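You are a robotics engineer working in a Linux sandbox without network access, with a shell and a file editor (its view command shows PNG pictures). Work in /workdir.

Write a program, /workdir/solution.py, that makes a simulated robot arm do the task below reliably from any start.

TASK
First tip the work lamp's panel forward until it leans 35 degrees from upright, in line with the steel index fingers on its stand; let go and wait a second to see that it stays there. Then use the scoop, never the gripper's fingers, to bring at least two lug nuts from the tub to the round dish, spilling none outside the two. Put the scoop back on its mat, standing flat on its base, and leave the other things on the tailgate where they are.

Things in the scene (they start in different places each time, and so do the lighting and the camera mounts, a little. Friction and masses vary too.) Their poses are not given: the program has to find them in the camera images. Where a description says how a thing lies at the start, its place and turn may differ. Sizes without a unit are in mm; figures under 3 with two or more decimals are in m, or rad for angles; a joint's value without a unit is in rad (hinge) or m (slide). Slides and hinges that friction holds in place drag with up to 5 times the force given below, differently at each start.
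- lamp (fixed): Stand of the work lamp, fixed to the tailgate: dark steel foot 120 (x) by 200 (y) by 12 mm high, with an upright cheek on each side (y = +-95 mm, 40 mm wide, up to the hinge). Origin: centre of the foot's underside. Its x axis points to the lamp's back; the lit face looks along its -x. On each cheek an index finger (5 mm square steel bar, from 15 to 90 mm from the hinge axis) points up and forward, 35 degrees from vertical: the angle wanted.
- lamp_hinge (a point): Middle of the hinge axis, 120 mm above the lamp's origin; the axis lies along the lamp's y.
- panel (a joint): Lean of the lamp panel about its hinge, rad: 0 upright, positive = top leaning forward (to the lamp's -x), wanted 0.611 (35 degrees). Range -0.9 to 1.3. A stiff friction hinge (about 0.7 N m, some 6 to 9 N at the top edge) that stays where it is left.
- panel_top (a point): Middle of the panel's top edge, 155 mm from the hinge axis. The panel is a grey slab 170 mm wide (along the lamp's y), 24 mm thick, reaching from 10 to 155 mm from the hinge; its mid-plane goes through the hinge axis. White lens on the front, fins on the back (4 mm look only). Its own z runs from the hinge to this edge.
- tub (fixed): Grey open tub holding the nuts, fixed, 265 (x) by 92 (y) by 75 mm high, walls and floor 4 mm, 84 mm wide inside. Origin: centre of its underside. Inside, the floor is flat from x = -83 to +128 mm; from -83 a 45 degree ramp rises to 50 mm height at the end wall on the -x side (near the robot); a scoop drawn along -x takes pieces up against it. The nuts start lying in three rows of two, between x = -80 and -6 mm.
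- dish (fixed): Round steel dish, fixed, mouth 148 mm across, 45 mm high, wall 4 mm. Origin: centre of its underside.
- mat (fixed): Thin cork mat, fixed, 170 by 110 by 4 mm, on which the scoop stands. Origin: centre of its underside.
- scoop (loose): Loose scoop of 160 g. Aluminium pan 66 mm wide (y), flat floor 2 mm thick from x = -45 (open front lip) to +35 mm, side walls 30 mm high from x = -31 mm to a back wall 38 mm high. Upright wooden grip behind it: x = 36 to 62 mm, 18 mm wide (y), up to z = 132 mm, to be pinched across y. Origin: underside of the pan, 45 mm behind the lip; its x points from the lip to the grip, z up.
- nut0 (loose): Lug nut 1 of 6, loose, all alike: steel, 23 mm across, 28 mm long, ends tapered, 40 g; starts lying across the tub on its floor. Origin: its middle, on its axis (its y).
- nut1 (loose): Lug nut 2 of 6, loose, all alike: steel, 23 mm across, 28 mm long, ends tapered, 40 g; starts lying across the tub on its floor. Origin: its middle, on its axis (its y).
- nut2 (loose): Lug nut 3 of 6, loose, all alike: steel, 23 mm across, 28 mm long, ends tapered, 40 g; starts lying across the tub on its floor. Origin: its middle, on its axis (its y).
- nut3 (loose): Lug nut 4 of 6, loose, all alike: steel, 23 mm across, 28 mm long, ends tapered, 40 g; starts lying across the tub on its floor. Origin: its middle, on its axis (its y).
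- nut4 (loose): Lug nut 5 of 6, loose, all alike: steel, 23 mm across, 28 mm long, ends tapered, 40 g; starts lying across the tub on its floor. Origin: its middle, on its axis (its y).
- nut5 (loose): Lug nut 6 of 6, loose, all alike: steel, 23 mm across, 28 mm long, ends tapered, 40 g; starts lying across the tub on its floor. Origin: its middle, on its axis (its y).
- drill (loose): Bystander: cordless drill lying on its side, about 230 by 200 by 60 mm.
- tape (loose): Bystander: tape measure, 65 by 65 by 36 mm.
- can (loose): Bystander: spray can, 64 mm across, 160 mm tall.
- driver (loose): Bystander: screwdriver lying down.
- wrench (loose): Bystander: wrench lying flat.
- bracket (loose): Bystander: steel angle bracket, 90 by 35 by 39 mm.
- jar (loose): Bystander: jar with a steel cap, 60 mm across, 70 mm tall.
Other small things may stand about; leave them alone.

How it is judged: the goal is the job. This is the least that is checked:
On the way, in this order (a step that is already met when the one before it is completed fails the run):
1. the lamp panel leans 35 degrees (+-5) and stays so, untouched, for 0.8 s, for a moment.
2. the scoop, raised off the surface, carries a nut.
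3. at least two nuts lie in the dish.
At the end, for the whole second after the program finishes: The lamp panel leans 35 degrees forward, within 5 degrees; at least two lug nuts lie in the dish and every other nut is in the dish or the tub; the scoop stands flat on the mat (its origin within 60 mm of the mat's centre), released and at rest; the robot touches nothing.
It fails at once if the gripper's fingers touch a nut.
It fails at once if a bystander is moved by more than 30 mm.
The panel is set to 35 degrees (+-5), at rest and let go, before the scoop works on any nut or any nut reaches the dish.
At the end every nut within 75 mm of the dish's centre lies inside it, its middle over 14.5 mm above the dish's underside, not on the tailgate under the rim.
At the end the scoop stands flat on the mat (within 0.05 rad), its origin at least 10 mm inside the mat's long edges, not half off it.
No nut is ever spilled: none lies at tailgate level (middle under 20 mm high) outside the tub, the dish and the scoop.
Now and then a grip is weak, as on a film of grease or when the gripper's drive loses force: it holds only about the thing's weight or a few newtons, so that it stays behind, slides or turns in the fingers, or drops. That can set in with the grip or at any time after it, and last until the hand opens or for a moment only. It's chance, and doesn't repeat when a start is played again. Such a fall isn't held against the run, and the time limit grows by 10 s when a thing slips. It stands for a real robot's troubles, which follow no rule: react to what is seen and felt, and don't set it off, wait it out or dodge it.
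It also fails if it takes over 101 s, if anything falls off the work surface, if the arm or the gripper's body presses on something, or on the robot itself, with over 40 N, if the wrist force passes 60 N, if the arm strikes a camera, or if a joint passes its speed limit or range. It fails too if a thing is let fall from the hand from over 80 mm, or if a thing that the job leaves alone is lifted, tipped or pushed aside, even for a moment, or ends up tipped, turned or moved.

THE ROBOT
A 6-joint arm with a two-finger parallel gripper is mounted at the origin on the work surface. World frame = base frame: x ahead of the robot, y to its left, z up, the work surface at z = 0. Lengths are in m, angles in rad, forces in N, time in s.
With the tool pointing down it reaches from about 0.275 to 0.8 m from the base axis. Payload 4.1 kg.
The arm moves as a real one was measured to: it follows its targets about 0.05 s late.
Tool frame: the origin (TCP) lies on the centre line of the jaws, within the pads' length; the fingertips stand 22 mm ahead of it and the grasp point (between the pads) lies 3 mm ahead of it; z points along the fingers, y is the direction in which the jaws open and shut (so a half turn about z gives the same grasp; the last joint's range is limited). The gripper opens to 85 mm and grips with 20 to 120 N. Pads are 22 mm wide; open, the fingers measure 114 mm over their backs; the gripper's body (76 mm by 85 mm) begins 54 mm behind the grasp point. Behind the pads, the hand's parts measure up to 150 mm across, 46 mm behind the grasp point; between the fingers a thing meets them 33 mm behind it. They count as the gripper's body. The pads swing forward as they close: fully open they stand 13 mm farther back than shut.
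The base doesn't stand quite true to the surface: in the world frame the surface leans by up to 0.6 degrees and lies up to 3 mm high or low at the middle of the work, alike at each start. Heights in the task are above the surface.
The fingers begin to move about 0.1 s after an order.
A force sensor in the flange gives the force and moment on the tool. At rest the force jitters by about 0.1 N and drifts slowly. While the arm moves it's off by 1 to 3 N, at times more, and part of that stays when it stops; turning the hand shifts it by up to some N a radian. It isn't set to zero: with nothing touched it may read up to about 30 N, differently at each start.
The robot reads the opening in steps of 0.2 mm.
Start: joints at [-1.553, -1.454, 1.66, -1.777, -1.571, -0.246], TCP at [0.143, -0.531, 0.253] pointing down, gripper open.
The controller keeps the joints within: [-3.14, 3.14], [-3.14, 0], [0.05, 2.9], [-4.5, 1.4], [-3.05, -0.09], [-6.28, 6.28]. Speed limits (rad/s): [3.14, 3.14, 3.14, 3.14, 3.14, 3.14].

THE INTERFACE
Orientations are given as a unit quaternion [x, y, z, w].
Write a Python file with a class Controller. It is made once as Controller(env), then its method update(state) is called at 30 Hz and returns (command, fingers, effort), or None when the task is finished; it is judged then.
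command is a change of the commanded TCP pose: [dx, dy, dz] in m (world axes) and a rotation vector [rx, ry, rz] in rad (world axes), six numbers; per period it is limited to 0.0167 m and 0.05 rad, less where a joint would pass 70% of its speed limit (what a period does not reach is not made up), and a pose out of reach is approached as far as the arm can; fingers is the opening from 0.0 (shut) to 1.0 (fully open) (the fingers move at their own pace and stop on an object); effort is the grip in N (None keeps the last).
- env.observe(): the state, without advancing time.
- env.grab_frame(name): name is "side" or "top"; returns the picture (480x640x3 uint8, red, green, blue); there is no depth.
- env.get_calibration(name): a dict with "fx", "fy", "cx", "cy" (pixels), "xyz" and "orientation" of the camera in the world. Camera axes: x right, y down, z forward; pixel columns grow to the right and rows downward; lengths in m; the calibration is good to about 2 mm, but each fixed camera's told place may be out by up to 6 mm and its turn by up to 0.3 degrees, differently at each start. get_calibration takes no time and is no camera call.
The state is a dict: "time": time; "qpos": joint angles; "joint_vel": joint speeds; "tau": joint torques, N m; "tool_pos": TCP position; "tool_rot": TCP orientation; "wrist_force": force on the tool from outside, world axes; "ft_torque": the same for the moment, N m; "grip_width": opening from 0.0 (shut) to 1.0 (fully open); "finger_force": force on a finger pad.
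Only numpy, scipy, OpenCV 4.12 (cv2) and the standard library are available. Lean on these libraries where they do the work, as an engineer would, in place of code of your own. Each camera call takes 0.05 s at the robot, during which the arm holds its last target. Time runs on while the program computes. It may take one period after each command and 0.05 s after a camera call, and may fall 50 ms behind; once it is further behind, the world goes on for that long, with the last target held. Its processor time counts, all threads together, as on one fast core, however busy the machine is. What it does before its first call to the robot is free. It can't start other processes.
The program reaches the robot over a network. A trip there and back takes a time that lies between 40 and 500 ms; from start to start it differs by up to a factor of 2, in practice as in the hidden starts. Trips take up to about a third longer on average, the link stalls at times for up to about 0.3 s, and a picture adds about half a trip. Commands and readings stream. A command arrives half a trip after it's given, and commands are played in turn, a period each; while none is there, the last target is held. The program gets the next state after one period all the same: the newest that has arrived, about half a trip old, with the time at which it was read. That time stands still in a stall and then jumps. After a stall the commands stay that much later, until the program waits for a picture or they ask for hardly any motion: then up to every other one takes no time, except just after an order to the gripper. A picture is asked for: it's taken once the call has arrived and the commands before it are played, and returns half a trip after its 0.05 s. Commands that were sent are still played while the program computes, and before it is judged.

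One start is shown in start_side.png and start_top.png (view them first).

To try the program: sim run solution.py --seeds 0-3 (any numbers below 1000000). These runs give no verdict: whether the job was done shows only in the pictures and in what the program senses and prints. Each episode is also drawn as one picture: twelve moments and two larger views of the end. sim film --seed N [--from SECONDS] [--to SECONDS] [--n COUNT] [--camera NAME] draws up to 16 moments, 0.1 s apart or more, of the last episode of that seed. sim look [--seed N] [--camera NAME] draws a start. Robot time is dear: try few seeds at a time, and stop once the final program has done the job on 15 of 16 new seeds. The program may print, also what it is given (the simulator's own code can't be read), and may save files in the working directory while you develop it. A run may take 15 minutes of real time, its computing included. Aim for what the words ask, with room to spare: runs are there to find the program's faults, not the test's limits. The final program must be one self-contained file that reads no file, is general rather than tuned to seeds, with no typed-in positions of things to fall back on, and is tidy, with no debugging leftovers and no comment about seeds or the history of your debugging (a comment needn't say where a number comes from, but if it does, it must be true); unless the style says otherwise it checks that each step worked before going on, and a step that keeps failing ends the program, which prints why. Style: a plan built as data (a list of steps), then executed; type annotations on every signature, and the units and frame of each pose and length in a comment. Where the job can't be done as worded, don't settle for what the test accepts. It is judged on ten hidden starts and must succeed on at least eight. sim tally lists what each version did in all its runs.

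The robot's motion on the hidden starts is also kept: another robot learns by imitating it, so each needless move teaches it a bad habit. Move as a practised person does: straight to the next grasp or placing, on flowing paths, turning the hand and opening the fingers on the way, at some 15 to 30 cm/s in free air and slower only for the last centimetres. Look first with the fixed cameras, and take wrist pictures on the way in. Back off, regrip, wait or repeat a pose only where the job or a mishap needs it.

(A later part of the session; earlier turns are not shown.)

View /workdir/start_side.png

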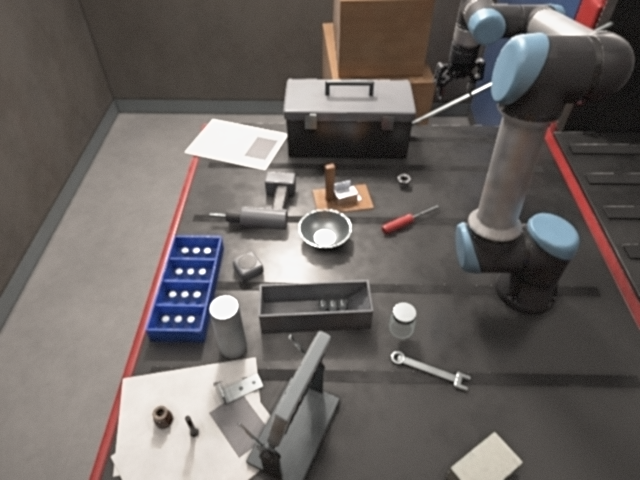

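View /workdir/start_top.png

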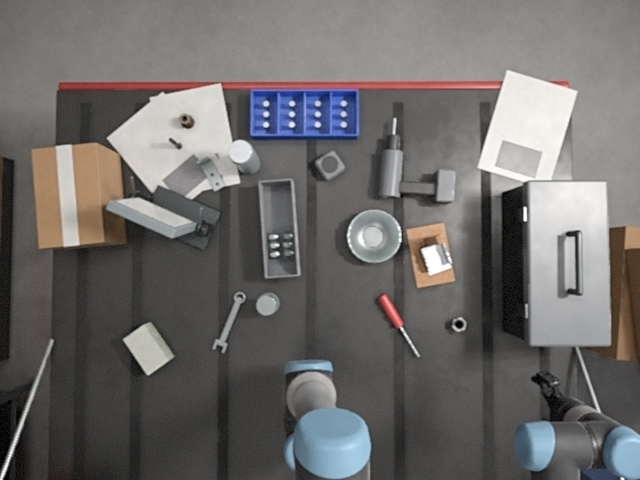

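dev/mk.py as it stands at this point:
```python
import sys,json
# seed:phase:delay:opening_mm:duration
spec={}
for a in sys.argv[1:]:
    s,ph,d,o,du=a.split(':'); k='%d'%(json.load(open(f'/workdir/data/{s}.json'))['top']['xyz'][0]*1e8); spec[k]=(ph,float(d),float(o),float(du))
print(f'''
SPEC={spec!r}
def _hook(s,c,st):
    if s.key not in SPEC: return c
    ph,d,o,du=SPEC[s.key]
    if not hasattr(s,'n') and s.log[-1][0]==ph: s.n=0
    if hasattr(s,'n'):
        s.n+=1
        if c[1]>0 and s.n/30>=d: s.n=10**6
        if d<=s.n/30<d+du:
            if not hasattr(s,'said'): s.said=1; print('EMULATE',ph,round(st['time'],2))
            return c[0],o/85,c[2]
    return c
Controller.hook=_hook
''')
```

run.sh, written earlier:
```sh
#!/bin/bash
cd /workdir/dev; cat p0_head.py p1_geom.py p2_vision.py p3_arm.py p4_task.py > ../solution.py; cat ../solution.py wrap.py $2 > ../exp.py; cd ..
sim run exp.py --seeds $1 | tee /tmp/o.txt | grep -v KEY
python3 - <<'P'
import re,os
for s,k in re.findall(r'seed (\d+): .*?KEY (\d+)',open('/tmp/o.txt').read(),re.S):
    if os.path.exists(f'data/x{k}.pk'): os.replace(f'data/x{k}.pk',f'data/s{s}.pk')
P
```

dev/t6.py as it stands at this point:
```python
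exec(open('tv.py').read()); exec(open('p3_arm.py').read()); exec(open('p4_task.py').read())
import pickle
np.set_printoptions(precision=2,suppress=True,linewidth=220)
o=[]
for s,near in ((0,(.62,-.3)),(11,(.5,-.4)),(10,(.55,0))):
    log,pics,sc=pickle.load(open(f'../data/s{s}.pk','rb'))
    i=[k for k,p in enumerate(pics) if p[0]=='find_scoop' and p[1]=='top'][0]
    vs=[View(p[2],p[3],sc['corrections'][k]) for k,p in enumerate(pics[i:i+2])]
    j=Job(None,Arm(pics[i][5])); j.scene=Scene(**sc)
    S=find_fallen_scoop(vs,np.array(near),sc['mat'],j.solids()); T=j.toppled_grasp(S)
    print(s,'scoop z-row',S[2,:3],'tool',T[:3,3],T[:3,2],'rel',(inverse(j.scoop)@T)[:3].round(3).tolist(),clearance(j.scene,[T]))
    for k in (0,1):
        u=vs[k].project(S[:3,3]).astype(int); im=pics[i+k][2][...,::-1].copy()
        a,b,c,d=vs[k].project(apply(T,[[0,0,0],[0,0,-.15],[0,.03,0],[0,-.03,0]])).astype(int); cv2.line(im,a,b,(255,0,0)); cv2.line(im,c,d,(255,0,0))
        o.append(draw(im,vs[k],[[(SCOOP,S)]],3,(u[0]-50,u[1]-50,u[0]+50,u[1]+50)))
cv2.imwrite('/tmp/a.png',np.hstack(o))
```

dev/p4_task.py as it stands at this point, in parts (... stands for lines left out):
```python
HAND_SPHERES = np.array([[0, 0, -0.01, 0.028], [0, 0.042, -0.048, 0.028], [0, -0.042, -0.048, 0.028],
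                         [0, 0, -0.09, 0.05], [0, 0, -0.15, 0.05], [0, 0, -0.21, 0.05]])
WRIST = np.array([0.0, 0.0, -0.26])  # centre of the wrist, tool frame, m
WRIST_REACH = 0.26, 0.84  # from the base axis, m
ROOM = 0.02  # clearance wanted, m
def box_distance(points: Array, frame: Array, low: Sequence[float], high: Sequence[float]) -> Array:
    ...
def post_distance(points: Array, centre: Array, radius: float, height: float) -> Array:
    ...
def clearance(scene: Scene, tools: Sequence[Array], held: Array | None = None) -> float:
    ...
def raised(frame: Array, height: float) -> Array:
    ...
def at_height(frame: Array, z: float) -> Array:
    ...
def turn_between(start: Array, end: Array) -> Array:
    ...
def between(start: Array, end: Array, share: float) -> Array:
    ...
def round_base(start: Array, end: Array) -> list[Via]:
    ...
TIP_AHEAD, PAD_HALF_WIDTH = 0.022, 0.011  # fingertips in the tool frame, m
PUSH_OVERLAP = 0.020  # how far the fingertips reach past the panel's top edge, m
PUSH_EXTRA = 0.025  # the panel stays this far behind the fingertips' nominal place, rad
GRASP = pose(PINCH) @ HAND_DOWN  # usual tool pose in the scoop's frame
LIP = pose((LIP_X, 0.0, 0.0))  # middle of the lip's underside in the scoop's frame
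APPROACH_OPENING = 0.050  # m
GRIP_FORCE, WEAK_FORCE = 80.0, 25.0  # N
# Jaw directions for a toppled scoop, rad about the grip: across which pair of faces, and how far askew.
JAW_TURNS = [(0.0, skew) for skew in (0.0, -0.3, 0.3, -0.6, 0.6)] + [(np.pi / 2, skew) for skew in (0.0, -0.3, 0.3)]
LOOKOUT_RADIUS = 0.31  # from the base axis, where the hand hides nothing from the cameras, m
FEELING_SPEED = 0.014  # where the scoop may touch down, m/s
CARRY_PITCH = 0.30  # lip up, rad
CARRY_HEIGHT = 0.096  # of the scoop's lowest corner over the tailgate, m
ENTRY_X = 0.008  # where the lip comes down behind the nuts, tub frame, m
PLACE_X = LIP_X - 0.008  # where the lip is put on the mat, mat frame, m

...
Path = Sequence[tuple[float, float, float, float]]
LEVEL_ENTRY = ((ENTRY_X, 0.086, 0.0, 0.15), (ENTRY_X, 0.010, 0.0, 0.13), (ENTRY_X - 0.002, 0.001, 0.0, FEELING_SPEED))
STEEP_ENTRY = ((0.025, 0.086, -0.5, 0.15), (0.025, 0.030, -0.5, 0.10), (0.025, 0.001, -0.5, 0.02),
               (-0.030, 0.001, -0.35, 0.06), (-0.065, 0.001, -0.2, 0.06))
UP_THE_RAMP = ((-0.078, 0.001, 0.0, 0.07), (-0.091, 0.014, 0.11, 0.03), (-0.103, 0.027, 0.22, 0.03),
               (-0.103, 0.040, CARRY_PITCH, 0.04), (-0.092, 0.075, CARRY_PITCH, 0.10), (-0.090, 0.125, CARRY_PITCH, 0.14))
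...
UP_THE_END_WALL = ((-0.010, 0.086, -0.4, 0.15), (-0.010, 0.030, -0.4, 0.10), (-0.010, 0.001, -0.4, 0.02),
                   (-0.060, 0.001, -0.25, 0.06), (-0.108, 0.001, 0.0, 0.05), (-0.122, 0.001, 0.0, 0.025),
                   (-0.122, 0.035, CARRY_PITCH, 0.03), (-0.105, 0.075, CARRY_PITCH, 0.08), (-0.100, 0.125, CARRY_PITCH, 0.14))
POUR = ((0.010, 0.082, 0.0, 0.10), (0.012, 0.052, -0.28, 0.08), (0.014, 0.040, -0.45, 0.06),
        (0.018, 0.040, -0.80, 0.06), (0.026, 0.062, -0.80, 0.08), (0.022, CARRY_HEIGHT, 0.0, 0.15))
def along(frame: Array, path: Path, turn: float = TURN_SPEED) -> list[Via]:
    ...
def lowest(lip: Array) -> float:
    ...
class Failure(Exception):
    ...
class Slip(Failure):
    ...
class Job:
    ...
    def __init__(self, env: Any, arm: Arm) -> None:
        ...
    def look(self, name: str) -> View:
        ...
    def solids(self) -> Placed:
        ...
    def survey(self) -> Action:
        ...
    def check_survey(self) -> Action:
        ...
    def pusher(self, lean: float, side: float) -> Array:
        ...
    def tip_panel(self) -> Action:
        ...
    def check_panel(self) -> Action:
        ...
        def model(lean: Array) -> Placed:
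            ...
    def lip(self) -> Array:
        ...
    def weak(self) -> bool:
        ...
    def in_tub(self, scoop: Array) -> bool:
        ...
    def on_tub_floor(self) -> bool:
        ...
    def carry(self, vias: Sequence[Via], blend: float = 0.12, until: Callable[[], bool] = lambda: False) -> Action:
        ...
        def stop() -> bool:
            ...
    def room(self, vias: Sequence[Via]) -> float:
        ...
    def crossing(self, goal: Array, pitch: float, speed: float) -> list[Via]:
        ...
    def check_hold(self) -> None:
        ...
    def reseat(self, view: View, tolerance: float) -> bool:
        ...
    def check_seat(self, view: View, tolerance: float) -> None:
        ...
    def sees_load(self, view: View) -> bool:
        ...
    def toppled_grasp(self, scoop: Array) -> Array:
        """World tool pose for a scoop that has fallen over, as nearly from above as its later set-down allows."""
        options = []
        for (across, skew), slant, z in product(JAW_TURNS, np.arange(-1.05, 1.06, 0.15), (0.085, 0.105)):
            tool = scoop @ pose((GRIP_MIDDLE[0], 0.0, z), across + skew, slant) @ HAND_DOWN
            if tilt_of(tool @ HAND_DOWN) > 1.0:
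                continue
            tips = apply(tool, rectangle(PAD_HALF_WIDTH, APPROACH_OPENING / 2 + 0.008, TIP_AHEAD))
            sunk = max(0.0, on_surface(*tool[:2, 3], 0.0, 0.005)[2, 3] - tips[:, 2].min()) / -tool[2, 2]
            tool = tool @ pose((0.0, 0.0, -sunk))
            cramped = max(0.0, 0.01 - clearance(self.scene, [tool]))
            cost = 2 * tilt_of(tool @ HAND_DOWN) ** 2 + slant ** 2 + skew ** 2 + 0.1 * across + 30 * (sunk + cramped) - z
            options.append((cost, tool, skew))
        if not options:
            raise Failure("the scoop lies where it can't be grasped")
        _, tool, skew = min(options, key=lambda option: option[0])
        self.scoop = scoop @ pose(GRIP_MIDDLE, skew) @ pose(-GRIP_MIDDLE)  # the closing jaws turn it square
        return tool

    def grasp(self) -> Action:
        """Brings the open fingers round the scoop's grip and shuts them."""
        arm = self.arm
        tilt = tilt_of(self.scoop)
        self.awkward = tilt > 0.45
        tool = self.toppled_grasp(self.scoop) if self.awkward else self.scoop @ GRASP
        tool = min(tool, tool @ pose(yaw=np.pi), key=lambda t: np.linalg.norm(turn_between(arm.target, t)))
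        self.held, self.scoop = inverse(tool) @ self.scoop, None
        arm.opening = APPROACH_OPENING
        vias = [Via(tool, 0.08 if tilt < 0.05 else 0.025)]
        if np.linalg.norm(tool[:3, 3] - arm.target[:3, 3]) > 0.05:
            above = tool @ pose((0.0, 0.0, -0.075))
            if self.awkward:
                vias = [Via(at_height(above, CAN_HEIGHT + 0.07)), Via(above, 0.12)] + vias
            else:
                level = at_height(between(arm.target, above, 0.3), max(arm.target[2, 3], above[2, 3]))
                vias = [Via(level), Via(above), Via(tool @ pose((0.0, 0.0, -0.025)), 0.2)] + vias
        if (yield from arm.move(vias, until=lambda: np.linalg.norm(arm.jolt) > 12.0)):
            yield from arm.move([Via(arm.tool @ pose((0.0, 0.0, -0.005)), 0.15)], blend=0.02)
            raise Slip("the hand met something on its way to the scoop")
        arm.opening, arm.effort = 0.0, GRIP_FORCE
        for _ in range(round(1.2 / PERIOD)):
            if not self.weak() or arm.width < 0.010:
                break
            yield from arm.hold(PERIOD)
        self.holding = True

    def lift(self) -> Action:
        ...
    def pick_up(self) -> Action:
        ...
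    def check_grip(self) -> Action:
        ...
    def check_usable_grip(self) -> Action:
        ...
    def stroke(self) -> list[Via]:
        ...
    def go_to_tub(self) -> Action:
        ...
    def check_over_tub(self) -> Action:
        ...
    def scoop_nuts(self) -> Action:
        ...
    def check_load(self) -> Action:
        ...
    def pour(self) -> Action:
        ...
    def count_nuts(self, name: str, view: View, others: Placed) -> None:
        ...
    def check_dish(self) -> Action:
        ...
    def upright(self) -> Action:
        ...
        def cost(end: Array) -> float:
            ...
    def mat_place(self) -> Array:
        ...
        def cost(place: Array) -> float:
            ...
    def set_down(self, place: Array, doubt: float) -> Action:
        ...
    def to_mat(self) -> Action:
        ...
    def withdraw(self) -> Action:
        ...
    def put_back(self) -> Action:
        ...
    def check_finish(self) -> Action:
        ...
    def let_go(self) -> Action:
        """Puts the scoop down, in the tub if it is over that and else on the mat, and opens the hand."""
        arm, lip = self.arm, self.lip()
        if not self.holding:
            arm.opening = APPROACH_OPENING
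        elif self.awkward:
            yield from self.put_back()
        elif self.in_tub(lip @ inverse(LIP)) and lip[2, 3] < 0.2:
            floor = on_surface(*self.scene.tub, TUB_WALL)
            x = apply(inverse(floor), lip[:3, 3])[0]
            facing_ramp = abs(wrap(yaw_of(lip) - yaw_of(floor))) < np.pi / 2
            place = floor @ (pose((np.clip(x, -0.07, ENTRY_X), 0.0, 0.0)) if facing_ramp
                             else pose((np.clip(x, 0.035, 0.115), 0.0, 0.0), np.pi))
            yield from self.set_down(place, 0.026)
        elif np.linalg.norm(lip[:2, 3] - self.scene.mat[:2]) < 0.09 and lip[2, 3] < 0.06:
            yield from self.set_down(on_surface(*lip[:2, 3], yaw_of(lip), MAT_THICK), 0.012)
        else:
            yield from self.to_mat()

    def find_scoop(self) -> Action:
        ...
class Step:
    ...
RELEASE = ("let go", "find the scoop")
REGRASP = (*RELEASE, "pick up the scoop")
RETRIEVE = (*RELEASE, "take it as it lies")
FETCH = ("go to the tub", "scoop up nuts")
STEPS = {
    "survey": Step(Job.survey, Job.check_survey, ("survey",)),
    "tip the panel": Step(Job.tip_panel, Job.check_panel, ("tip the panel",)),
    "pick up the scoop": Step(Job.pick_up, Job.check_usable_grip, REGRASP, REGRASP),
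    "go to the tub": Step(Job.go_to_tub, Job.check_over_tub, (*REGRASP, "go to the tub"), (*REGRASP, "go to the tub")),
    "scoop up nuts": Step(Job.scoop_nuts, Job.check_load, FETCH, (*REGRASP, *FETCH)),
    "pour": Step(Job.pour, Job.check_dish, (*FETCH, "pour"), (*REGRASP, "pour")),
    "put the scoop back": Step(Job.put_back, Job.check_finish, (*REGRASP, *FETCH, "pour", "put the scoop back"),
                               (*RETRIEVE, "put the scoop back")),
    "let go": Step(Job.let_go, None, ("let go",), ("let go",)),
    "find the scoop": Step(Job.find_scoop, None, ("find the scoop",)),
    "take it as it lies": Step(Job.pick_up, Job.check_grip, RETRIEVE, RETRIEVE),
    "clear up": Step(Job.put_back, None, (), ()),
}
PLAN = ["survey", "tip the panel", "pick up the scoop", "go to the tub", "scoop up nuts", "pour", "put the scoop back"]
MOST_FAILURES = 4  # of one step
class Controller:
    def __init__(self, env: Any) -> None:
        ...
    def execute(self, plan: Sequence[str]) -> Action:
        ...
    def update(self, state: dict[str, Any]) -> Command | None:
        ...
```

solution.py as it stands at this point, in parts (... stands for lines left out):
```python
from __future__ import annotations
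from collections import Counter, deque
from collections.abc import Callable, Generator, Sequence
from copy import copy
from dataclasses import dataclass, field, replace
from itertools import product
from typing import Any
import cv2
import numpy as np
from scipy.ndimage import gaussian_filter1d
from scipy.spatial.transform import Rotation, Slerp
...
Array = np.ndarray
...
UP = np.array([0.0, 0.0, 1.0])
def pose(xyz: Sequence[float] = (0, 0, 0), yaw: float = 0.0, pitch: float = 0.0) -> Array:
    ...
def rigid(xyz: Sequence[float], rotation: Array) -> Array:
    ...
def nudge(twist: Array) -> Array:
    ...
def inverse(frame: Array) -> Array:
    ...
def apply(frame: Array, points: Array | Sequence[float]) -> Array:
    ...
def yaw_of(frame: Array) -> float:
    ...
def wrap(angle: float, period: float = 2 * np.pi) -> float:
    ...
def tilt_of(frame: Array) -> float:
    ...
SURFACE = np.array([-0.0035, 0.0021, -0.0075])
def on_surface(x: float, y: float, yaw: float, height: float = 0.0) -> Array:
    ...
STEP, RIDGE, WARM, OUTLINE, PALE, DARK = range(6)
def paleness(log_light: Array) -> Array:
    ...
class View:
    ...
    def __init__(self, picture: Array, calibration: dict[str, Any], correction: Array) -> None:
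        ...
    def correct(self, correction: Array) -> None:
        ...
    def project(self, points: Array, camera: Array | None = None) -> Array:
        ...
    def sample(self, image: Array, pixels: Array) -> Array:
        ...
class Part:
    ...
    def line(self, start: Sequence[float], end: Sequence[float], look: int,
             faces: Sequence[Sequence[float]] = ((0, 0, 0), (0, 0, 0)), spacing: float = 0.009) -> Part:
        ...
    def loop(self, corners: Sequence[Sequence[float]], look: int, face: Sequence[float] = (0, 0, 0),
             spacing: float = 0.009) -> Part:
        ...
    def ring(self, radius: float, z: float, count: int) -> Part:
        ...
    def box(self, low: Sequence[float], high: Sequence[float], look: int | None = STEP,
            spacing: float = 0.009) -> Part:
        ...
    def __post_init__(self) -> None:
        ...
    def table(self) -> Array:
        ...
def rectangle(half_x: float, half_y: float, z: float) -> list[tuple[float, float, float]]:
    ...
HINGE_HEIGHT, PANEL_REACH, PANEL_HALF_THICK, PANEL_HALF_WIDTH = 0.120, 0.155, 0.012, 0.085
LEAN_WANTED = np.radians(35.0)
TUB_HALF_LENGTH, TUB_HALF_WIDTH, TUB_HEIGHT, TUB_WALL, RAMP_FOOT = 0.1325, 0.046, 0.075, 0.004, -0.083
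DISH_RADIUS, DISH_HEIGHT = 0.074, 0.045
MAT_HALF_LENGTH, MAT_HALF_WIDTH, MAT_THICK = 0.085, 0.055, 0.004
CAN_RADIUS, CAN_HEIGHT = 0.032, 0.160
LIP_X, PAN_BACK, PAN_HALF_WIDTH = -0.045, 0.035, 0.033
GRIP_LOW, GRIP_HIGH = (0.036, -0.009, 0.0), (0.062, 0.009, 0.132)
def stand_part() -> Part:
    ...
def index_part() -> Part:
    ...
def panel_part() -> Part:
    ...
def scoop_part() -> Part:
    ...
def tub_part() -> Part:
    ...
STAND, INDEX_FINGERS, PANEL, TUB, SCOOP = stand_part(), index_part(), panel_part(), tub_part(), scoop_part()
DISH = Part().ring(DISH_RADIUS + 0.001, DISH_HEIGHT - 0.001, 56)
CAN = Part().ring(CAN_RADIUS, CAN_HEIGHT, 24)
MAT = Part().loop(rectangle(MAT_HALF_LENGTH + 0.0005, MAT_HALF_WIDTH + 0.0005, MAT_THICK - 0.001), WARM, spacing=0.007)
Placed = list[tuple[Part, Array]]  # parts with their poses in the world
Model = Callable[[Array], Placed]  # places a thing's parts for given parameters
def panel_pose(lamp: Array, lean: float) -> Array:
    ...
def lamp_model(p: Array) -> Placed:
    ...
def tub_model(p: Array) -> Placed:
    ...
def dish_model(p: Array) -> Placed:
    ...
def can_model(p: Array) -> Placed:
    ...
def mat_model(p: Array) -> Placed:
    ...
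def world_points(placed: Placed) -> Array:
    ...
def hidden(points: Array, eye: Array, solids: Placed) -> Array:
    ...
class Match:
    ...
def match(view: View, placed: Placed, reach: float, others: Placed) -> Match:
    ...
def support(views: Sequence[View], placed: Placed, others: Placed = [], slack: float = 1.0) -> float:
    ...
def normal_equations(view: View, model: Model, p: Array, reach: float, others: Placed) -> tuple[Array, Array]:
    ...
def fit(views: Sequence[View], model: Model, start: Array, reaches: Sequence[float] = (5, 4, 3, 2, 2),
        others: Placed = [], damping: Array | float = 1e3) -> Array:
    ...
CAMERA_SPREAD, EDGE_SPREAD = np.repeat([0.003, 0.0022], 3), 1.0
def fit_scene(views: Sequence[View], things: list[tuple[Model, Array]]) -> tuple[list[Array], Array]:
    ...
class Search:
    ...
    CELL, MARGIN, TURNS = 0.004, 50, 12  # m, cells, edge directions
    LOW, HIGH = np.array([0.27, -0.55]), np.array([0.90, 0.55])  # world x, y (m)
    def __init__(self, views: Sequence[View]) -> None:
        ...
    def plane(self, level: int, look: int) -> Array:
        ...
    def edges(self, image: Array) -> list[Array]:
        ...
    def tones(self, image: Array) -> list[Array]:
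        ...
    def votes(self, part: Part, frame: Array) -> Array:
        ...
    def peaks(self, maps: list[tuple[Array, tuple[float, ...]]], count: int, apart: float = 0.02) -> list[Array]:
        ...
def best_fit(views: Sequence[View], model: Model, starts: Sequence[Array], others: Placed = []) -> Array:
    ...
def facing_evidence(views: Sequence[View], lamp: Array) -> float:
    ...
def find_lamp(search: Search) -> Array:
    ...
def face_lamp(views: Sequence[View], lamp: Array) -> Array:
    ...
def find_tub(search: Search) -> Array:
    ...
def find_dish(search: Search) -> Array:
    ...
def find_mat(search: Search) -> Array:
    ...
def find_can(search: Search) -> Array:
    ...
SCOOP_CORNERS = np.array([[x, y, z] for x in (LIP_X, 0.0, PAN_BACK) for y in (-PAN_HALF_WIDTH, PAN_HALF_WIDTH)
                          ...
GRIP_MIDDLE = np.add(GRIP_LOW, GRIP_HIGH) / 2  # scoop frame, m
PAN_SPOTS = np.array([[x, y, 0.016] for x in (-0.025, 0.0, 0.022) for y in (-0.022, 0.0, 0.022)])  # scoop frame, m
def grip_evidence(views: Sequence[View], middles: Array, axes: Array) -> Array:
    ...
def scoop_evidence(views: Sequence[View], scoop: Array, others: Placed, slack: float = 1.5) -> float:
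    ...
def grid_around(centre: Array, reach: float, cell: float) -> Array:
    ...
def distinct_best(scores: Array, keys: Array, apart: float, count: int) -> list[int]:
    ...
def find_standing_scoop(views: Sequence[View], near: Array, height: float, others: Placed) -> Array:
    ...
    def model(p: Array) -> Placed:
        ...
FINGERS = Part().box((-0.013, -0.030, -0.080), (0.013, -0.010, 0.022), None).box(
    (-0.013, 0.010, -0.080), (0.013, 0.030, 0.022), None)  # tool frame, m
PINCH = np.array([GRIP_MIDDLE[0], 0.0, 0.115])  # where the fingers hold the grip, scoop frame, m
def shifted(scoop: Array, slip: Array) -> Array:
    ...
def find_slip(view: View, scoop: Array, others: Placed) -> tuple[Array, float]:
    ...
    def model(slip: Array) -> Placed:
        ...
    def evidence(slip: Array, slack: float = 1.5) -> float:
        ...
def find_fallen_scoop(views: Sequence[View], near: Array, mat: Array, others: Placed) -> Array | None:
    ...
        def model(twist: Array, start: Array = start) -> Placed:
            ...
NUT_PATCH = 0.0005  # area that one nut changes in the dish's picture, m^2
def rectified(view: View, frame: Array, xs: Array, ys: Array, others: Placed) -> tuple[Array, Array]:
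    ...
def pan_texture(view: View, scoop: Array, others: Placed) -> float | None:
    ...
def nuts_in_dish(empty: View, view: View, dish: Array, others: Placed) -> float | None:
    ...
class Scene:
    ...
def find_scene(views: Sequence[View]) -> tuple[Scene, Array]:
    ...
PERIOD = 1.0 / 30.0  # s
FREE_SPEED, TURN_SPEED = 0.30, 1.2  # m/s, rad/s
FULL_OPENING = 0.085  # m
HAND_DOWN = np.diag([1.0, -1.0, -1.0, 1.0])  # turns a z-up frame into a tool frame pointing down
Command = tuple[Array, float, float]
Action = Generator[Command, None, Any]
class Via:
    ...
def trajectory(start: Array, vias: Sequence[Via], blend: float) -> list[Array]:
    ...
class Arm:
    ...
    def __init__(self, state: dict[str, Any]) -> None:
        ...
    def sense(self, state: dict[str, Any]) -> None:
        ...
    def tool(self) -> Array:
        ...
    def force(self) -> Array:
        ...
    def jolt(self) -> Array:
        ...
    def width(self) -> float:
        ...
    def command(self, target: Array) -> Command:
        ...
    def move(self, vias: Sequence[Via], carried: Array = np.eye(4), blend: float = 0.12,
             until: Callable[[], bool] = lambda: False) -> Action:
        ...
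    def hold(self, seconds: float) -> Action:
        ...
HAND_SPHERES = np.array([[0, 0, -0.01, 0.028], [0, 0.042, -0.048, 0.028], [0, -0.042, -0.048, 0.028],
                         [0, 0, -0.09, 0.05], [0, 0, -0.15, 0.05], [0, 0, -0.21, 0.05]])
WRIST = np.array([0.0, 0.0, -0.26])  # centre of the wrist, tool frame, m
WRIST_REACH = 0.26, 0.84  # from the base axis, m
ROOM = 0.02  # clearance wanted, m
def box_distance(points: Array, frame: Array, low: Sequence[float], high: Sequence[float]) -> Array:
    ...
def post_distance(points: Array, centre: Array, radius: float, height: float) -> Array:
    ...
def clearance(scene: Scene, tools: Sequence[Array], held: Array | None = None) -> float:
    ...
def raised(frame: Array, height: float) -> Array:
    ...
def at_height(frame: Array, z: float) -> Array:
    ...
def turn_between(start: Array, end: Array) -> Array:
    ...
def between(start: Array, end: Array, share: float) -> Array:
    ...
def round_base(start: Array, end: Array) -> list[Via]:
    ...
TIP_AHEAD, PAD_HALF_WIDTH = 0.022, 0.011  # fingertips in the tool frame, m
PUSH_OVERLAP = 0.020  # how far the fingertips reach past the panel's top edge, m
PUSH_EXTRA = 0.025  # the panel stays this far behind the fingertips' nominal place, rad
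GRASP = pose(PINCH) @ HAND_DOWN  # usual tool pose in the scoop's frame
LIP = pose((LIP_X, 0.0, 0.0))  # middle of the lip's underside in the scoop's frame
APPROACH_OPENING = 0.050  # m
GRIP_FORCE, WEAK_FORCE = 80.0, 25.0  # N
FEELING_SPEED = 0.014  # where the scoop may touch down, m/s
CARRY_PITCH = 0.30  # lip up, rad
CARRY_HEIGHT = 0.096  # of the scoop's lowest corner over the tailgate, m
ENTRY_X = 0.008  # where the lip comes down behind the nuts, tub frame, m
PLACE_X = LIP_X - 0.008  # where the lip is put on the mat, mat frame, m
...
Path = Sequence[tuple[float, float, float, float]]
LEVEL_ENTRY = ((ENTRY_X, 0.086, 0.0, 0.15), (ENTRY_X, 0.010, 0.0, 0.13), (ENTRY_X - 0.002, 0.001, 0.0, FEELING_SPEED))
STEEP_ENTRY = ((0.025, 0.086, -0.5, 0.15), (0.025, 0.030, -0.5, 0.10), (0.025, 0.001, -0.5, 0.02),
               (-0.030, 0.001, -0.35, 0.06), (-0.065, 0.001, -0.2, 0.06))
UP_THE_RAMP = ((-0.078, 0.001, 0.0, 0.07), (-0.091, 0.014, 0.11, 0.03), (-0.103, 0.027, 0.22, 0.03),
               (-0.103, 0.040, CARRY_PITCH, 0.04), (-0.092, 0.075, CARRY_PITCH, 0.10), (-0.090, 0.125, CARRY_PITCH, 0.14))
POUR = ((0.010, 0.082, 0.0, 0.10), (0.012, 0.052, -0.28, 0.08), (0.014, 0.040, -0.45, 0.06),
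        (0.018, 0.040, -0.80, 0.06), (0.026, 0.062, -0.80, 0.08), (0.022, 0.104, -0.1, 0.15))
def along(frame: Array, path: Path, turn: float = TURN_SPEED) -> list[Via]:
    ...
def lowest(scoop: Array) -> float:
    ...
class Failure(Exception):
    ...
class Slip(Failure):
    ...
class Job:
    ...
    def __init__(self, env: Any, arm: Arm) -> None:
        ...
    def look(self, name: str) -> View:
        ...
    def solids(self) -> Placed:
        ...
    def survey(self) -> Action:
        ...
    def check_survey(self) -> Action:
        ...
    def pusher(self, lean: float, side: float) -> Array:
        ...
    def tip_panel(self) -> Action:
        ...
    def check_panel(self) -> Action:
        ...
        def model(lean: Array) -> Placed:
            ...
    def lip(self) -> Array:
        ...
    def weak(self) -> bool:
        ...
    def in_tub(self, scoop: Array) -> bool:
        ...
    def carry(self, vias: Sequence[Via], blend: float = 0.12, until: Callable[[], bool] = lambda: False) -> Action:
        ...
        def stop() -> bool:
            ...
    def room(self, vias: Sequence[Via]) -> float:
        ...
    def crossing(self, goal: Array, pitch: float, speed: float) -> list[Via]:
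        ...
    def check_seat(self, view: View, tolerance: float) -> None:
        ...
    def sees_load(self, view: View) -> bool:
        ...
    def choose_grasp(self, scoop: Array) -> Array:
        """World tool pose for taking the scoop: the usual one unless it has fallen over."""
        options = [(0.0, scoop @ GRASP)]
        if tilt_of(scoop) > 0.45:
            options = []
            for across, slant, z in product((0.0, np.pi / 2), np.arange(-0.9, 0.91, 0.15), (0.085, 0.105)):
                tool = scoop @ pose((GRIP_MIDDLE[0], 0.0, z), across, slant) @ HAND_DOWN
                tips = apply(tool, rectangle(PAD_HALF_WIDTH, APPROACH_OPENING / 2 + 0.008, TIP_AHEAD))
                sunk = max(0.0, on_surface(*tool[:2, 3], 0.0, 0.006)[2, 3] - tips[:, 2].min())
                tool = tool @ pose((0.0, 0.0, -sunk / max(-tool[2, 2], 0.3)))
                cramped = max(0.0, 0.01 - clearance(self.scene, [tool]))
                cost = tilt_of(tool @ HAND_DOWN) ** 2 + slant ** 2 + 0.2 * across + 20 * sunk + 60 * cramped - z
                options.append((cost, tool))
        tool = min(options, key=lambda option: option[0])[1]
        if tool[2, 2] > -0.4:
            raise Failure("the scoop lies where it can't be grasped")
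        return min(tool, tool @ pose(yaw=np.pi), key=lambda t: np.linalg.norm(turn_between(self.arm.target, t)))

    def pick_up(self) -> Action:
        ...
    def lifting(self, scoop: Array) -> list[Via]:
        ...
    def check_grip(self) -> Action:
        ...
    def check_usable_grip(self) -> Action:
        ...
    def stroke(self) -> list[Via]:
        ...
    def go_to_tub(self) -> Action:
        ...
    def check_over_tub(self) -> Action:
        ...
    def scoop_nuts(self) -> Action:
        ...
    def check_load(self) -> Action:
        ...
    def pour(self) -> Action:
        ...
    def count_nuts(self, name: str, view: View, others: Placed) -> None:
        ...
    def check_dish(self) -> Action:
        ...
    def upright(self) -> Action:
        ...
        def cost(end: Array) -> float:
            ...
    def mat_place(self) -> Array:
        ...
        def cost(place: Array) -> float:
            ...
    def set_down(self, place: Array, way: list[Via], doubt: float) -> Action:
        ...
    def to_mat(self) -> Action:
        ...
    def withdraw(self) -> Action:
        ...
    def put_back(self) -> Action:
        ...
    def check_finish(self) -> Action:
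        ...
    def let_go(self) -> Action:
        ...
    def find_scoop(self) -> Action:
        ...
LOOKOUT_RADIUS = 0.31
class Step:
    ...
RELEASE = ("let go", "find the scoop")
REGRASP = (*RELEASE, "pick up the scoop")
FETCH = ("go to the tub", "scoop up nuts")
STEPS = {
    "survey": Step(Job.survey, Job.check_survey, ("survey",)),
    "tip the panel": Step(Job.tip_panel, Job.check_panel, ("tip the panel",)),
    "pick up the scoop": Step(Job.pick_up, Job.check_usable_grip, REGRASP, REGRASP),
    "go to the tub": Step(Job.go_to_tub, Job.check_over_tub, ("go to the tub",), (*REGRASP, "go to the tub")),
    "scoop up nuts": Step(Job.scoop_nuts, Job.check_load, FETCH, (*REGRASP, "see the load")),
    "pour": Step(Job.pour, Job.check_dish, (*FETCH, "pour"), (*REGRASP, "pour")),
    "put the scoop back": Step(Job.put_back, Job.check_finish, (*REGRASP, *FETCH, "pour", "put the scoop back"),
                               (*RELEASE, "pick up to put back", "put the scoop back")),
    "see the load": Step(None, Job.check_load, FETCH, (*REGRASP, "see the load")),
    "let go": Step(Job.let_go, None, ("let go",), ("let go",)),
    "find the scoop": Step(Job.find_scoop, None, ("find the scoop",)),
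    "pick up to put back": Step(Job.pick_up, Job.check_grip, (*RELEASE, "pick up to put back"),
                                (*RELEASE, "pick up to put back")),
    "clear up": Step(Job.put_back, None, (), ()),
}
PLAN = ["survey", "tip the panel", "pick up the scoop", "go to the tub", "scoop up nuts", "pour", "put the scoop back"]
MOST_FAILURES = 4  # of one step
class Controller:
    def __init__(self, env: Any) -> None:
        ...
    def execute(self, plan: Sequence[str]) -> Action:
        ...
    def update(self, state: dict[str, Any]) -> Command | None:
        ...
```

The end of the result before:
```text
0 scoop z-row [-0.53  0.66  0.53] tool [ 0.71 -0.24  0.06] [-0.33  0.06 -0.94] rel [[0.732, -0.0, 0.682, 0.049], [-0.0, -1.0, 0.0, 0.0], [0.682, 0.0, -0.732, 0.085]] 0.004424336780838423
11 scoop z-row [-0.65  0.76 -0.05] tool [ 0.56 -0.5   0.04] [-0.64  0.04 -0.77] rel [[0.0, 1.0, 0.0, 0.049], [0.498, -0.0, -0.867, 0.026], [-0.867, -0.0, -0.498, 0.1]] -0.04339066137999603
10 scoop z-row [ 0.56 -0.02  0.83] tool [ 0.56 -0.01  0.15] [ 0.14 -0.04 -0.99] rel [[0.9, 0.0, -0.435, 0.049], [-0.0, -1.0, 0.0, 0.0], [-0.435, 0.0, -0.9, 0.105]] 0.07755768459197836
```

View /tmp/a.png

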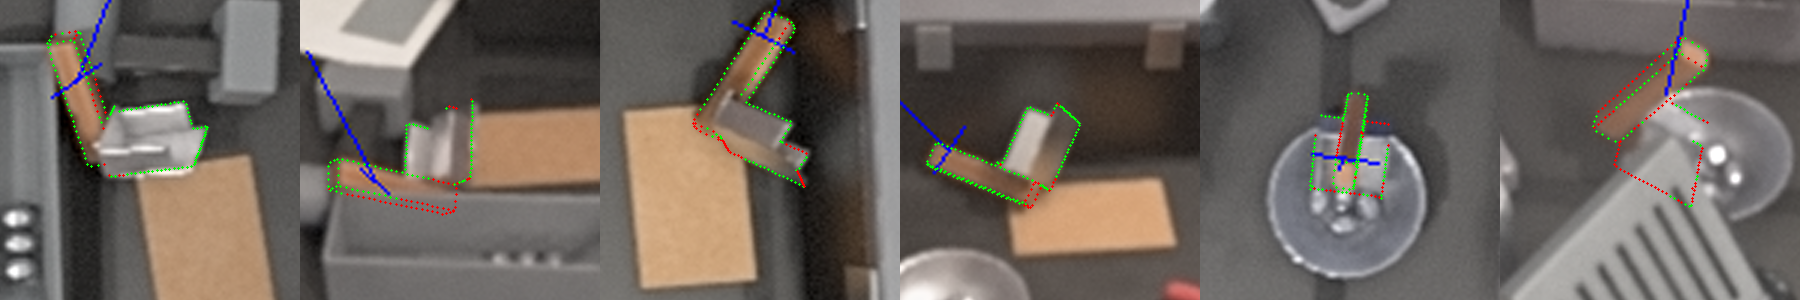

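```bash
cd /workdir/dev; python3 - <<'E'
s=open('p4_task.py').read()
def R(a,b):
    global s
    assert a in s,a
    s=s.replace(a,b)
def B(a,b,new):
    global s
    i=s.index(a); j=s.index(b,i); s=s[:i]+new+s[j:]
B("# Jaw directions","LOOKOUT_RADIUS =","")
R("for (across, skew), slant, z in product(JAW_TURNS, np.arange(-1.05, 1.06, 0.15), (0.085, 0.105)):","for roll, slant, z in product(np.radians(np.arange(-75, 91, 15)), np.arange(-1.05, 1.06, 0.15), (0.085, 0.105)):")
R("across + skew, slant","roll, slant")
R("+ skew ** 2 + 0.1 * across +","+ 0.2 * np.sin(2 * roll) ** 2 +")
R("options.append((cost, tool, skew))","options.append((cost, tool))")
B("        _, tool, skew = min","    def grasp(","        return min(options, key=lambda option: option[0])[1]\n\n")
R("            yield from self.put_back()\n        elif self.in_tub","            yield from self.put_back()\n            self.scoop = None  # it may have turned in the fingers\n        elif self.in_tub")
open('p4_task.py','w').write(s)
E
python3 t6.py; python3 mk.py 12:go_to_tub:1.3:19:0.5 13:put_back:1.0:19:0.5 14:scoop_nuts:4.6:18.0:0.4 15:go_to_tub:0.9:19:0.5 > hook.py; ./run.sh 12-15 hook.py
```

```text
seed 12: stopped at 53.61 s: the force at the wrist passed 60 N (53.61 s, 7.69 s of it while the program computed)
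  peaks (forces smoothed over 0.04 s; joint_speed as a share of its limit): {'wrist_N': 62.77, 'joint_speed': 0.7}
  printed:
    the panel leans 34.5 degrees
    seat [ 0.2 -1.5  0.4] [0.6 0.  1.6] 0.75
    EMULATE go_to_tub 15.54
    16.4 s, go to the tub: the scoop has left the fingers
    search [np.float64(0.3002823973888093), np.float64(0.5575689158083253)] (array([ 0.646, -0.204,  0.035]), 1.709395335835166)
    24.4 s, pick up the scoop: the hand met something on its way to the scoop
    search [np.float64(0.28830906716788796), np.float64(0.49681193850913474)] (array([ 0.621, -0.165,  0.062]), 1.9437683719450674)
    33.0 s, pick up the scoop: the hand met something on its way to the scoop
    search [np.float64(0.2844361611865127), -1.0] False
    35.8 s, find the scoop: the scoop was not found
    search [np.float64(0.28811834649268026), -1.0] False
    35.8 s, find the scoop: the scoop was not found
    search [np.float64(0.2757628706295729), -1.0] False
    35.8 s, find the scoop: the scoop was not found
    search [np.float64(0.3113942568494897), np.float64(0.5109077461337689)] (array([ 0.604, -0.162,  0.035]), 1.8523787932046778)
    45.8 s, pick up the scoop: the hand met something on its way to the scoop
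    search [np.float64(0.29597897424920083), np.float64(0.5289690325783679)] (array([ 0.601, -0.161,  0.043]), 1.9786290906184922)
seed 13: ran (36.98 s, 3.16 s of it while the program computed)
  peaks (forces smoothed over 0.04 s; joint_speed as a share of its limit): {'wrist_N': 7.82, 'joint_speed': 0.36}
  printed:
    the panel leans 34.7 degrees
    seat [-4.5  3.  -2.4] [3.9 0.  3.6] 0.8
    seat [ 0.9 -3.4  1.1] [1.4 0.  3.7] 0.74
    seat [ 1.7 -2.8  1.6] [1.6 0.  3.1] 0.66
    texture 0.11745472252368927
    seat [-4.5 -0.4 -2.3] [3.9 0.  4.1] 0.7
    count side 3.5039999999999996
    EMULATE put_back 28.82
    seat [ 14.4  15.1 -10.2] [36.4  0.  19.3] 0.29
    30.0 s, put the scoop back: the scoop has left the fingers
    search [np.float64(0.4111607487703699), np.float64(0.5281629763531857)] (array([ 0.683, -0.345,  0.073]), 2.426254515719352)
    32.2 s, take it as it lies: the scoop lies where it can't be grasped
    put down [-0.  -0.8  0.6] 0.67
    34.0 s, take it as it lies: the scoop lies where it can't be grasped
    put down [ 1.9 -2.   1.6] 0.61
    34.6 s, take it as it lies: the scoop lies where it can't be grasped
    put down [-0.3 -0.4  0.6] 0.67
    35.3 s, take it as it lies: the scoop lies where it can't be grasped
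    giving up: 'take it as it lies' keeps failing (the scoop lies where it can't be grasped)
seed 14: ran (45.78 s, 3.27 s of it while the program computed)
  peaks (forces smoothed over 0.04 s; joint_speed as a share of its limit): {'wrist_N': 7.93, 'joint_speed': 0.33}
  printed:
    the panel leans 34.5 degrees
    seat [ 0.6 -0.   0.3] [0.5 0.  0.4] 0.8
    seat [-1.4 -2.6  0.7] [2.8 0.  2.7] 0.75
    EMULATE scoop_nuts 22.57
    23.0 s, scoop up nuts: the grip has gone weak
    23.5 s, let go: the scoop has left the fingers
    search [np.float64(0.3255478891439364), np.float64(0.6405149192413562)] (array([ 0.457,  0.122, -0.003]), 0.014277722797677568)
    seat [ 0.3 -2.9  1.3] [2.2 0.  3.1] 0.69
    texture 0.13437414169311523
    seat [-1.2 -1.6  0.1] [1.4 0.  1.6] 0.61
    count side 3.776
    seat [ 0.1 -0.6  0. ] [0.1 0.  0.6] 0.81
    end -0.008 0.002 0.81
    count top 2.6479999999999997
seed 15: ran (43.68 s, 5.42 s of it while the program computed)
  peaks (forces smoothed over 0.04 s; joint_speed as a share of its limit): {'wrist_N': 10.73, 'joint_speed': 0.28}
  printed:
    the panel leans 32.5 degrees
    seat [ 4.6 -4.4  2.3] [4.  0.  4.9] 0.74
    EMULATE go_to_tub 15.89
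    16.7 s, go to the tub: the scoop has left the fingers
    search [np.float64(0.4674729769314568), np.float64(0.44455106148399226)] (array([ 0.506, -0.206,  0.068]), 2.334097171707598)
    22.8 s, pick up the scoop: the scoop has left the fingers
    search [np.float64(0.45331107797938125), np.float64(0.44820257079423215)] (array([ 0.511, -0.213,  0.056]), 2.3338066862477684)
    29.3 s, pick up the scoop: the scoop has left the fingers
    search [np.float64(0.458373455651438), np.float64(0.4953735518314868)] (array([ 0.506, -0.206,  0.067]), 2.365941192002579)
    35.8 s, pick up the scoop: the scoop has left the fingers
    search [np.float64(0.45897205630919186), np.float64(0.4826258736409283)] (array([ 0.506, -0.209,  0.066]), 2.356043307910058)
    42.2 s, pick up the scoop: the scoop has left the fingers
    giving up: 'pick up the scoop' keeps failing (the scoop has left the fingers)
seed 12 drawn, picture: /workdir/pics/film_44_12.png
seed 13 drawn, picture: /workdir/pics/film_44_13.png
seed 14 drawn, picture: /workdir/pics/film_44_14.png
seed 15 drawn, picture: /workdir/pics/film_44_15.png
4 run
Traceback (most recent call last):
  File "/workdir/dev/t6.py", line 11, in <module>
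    print(s,'scoop z-row',S[2,:3],'tool',T[:3,3],T[:3,2],'rel',(inverse(j.scoop)@T)[:3].round(3).tolist(),clearance(j.scene,[T]))
                                                                ~~~~~~~^^^^^^^^^
  File "<string>", line 45, in inverse
TypeError: 'NoneType' object is not subscriptable
```

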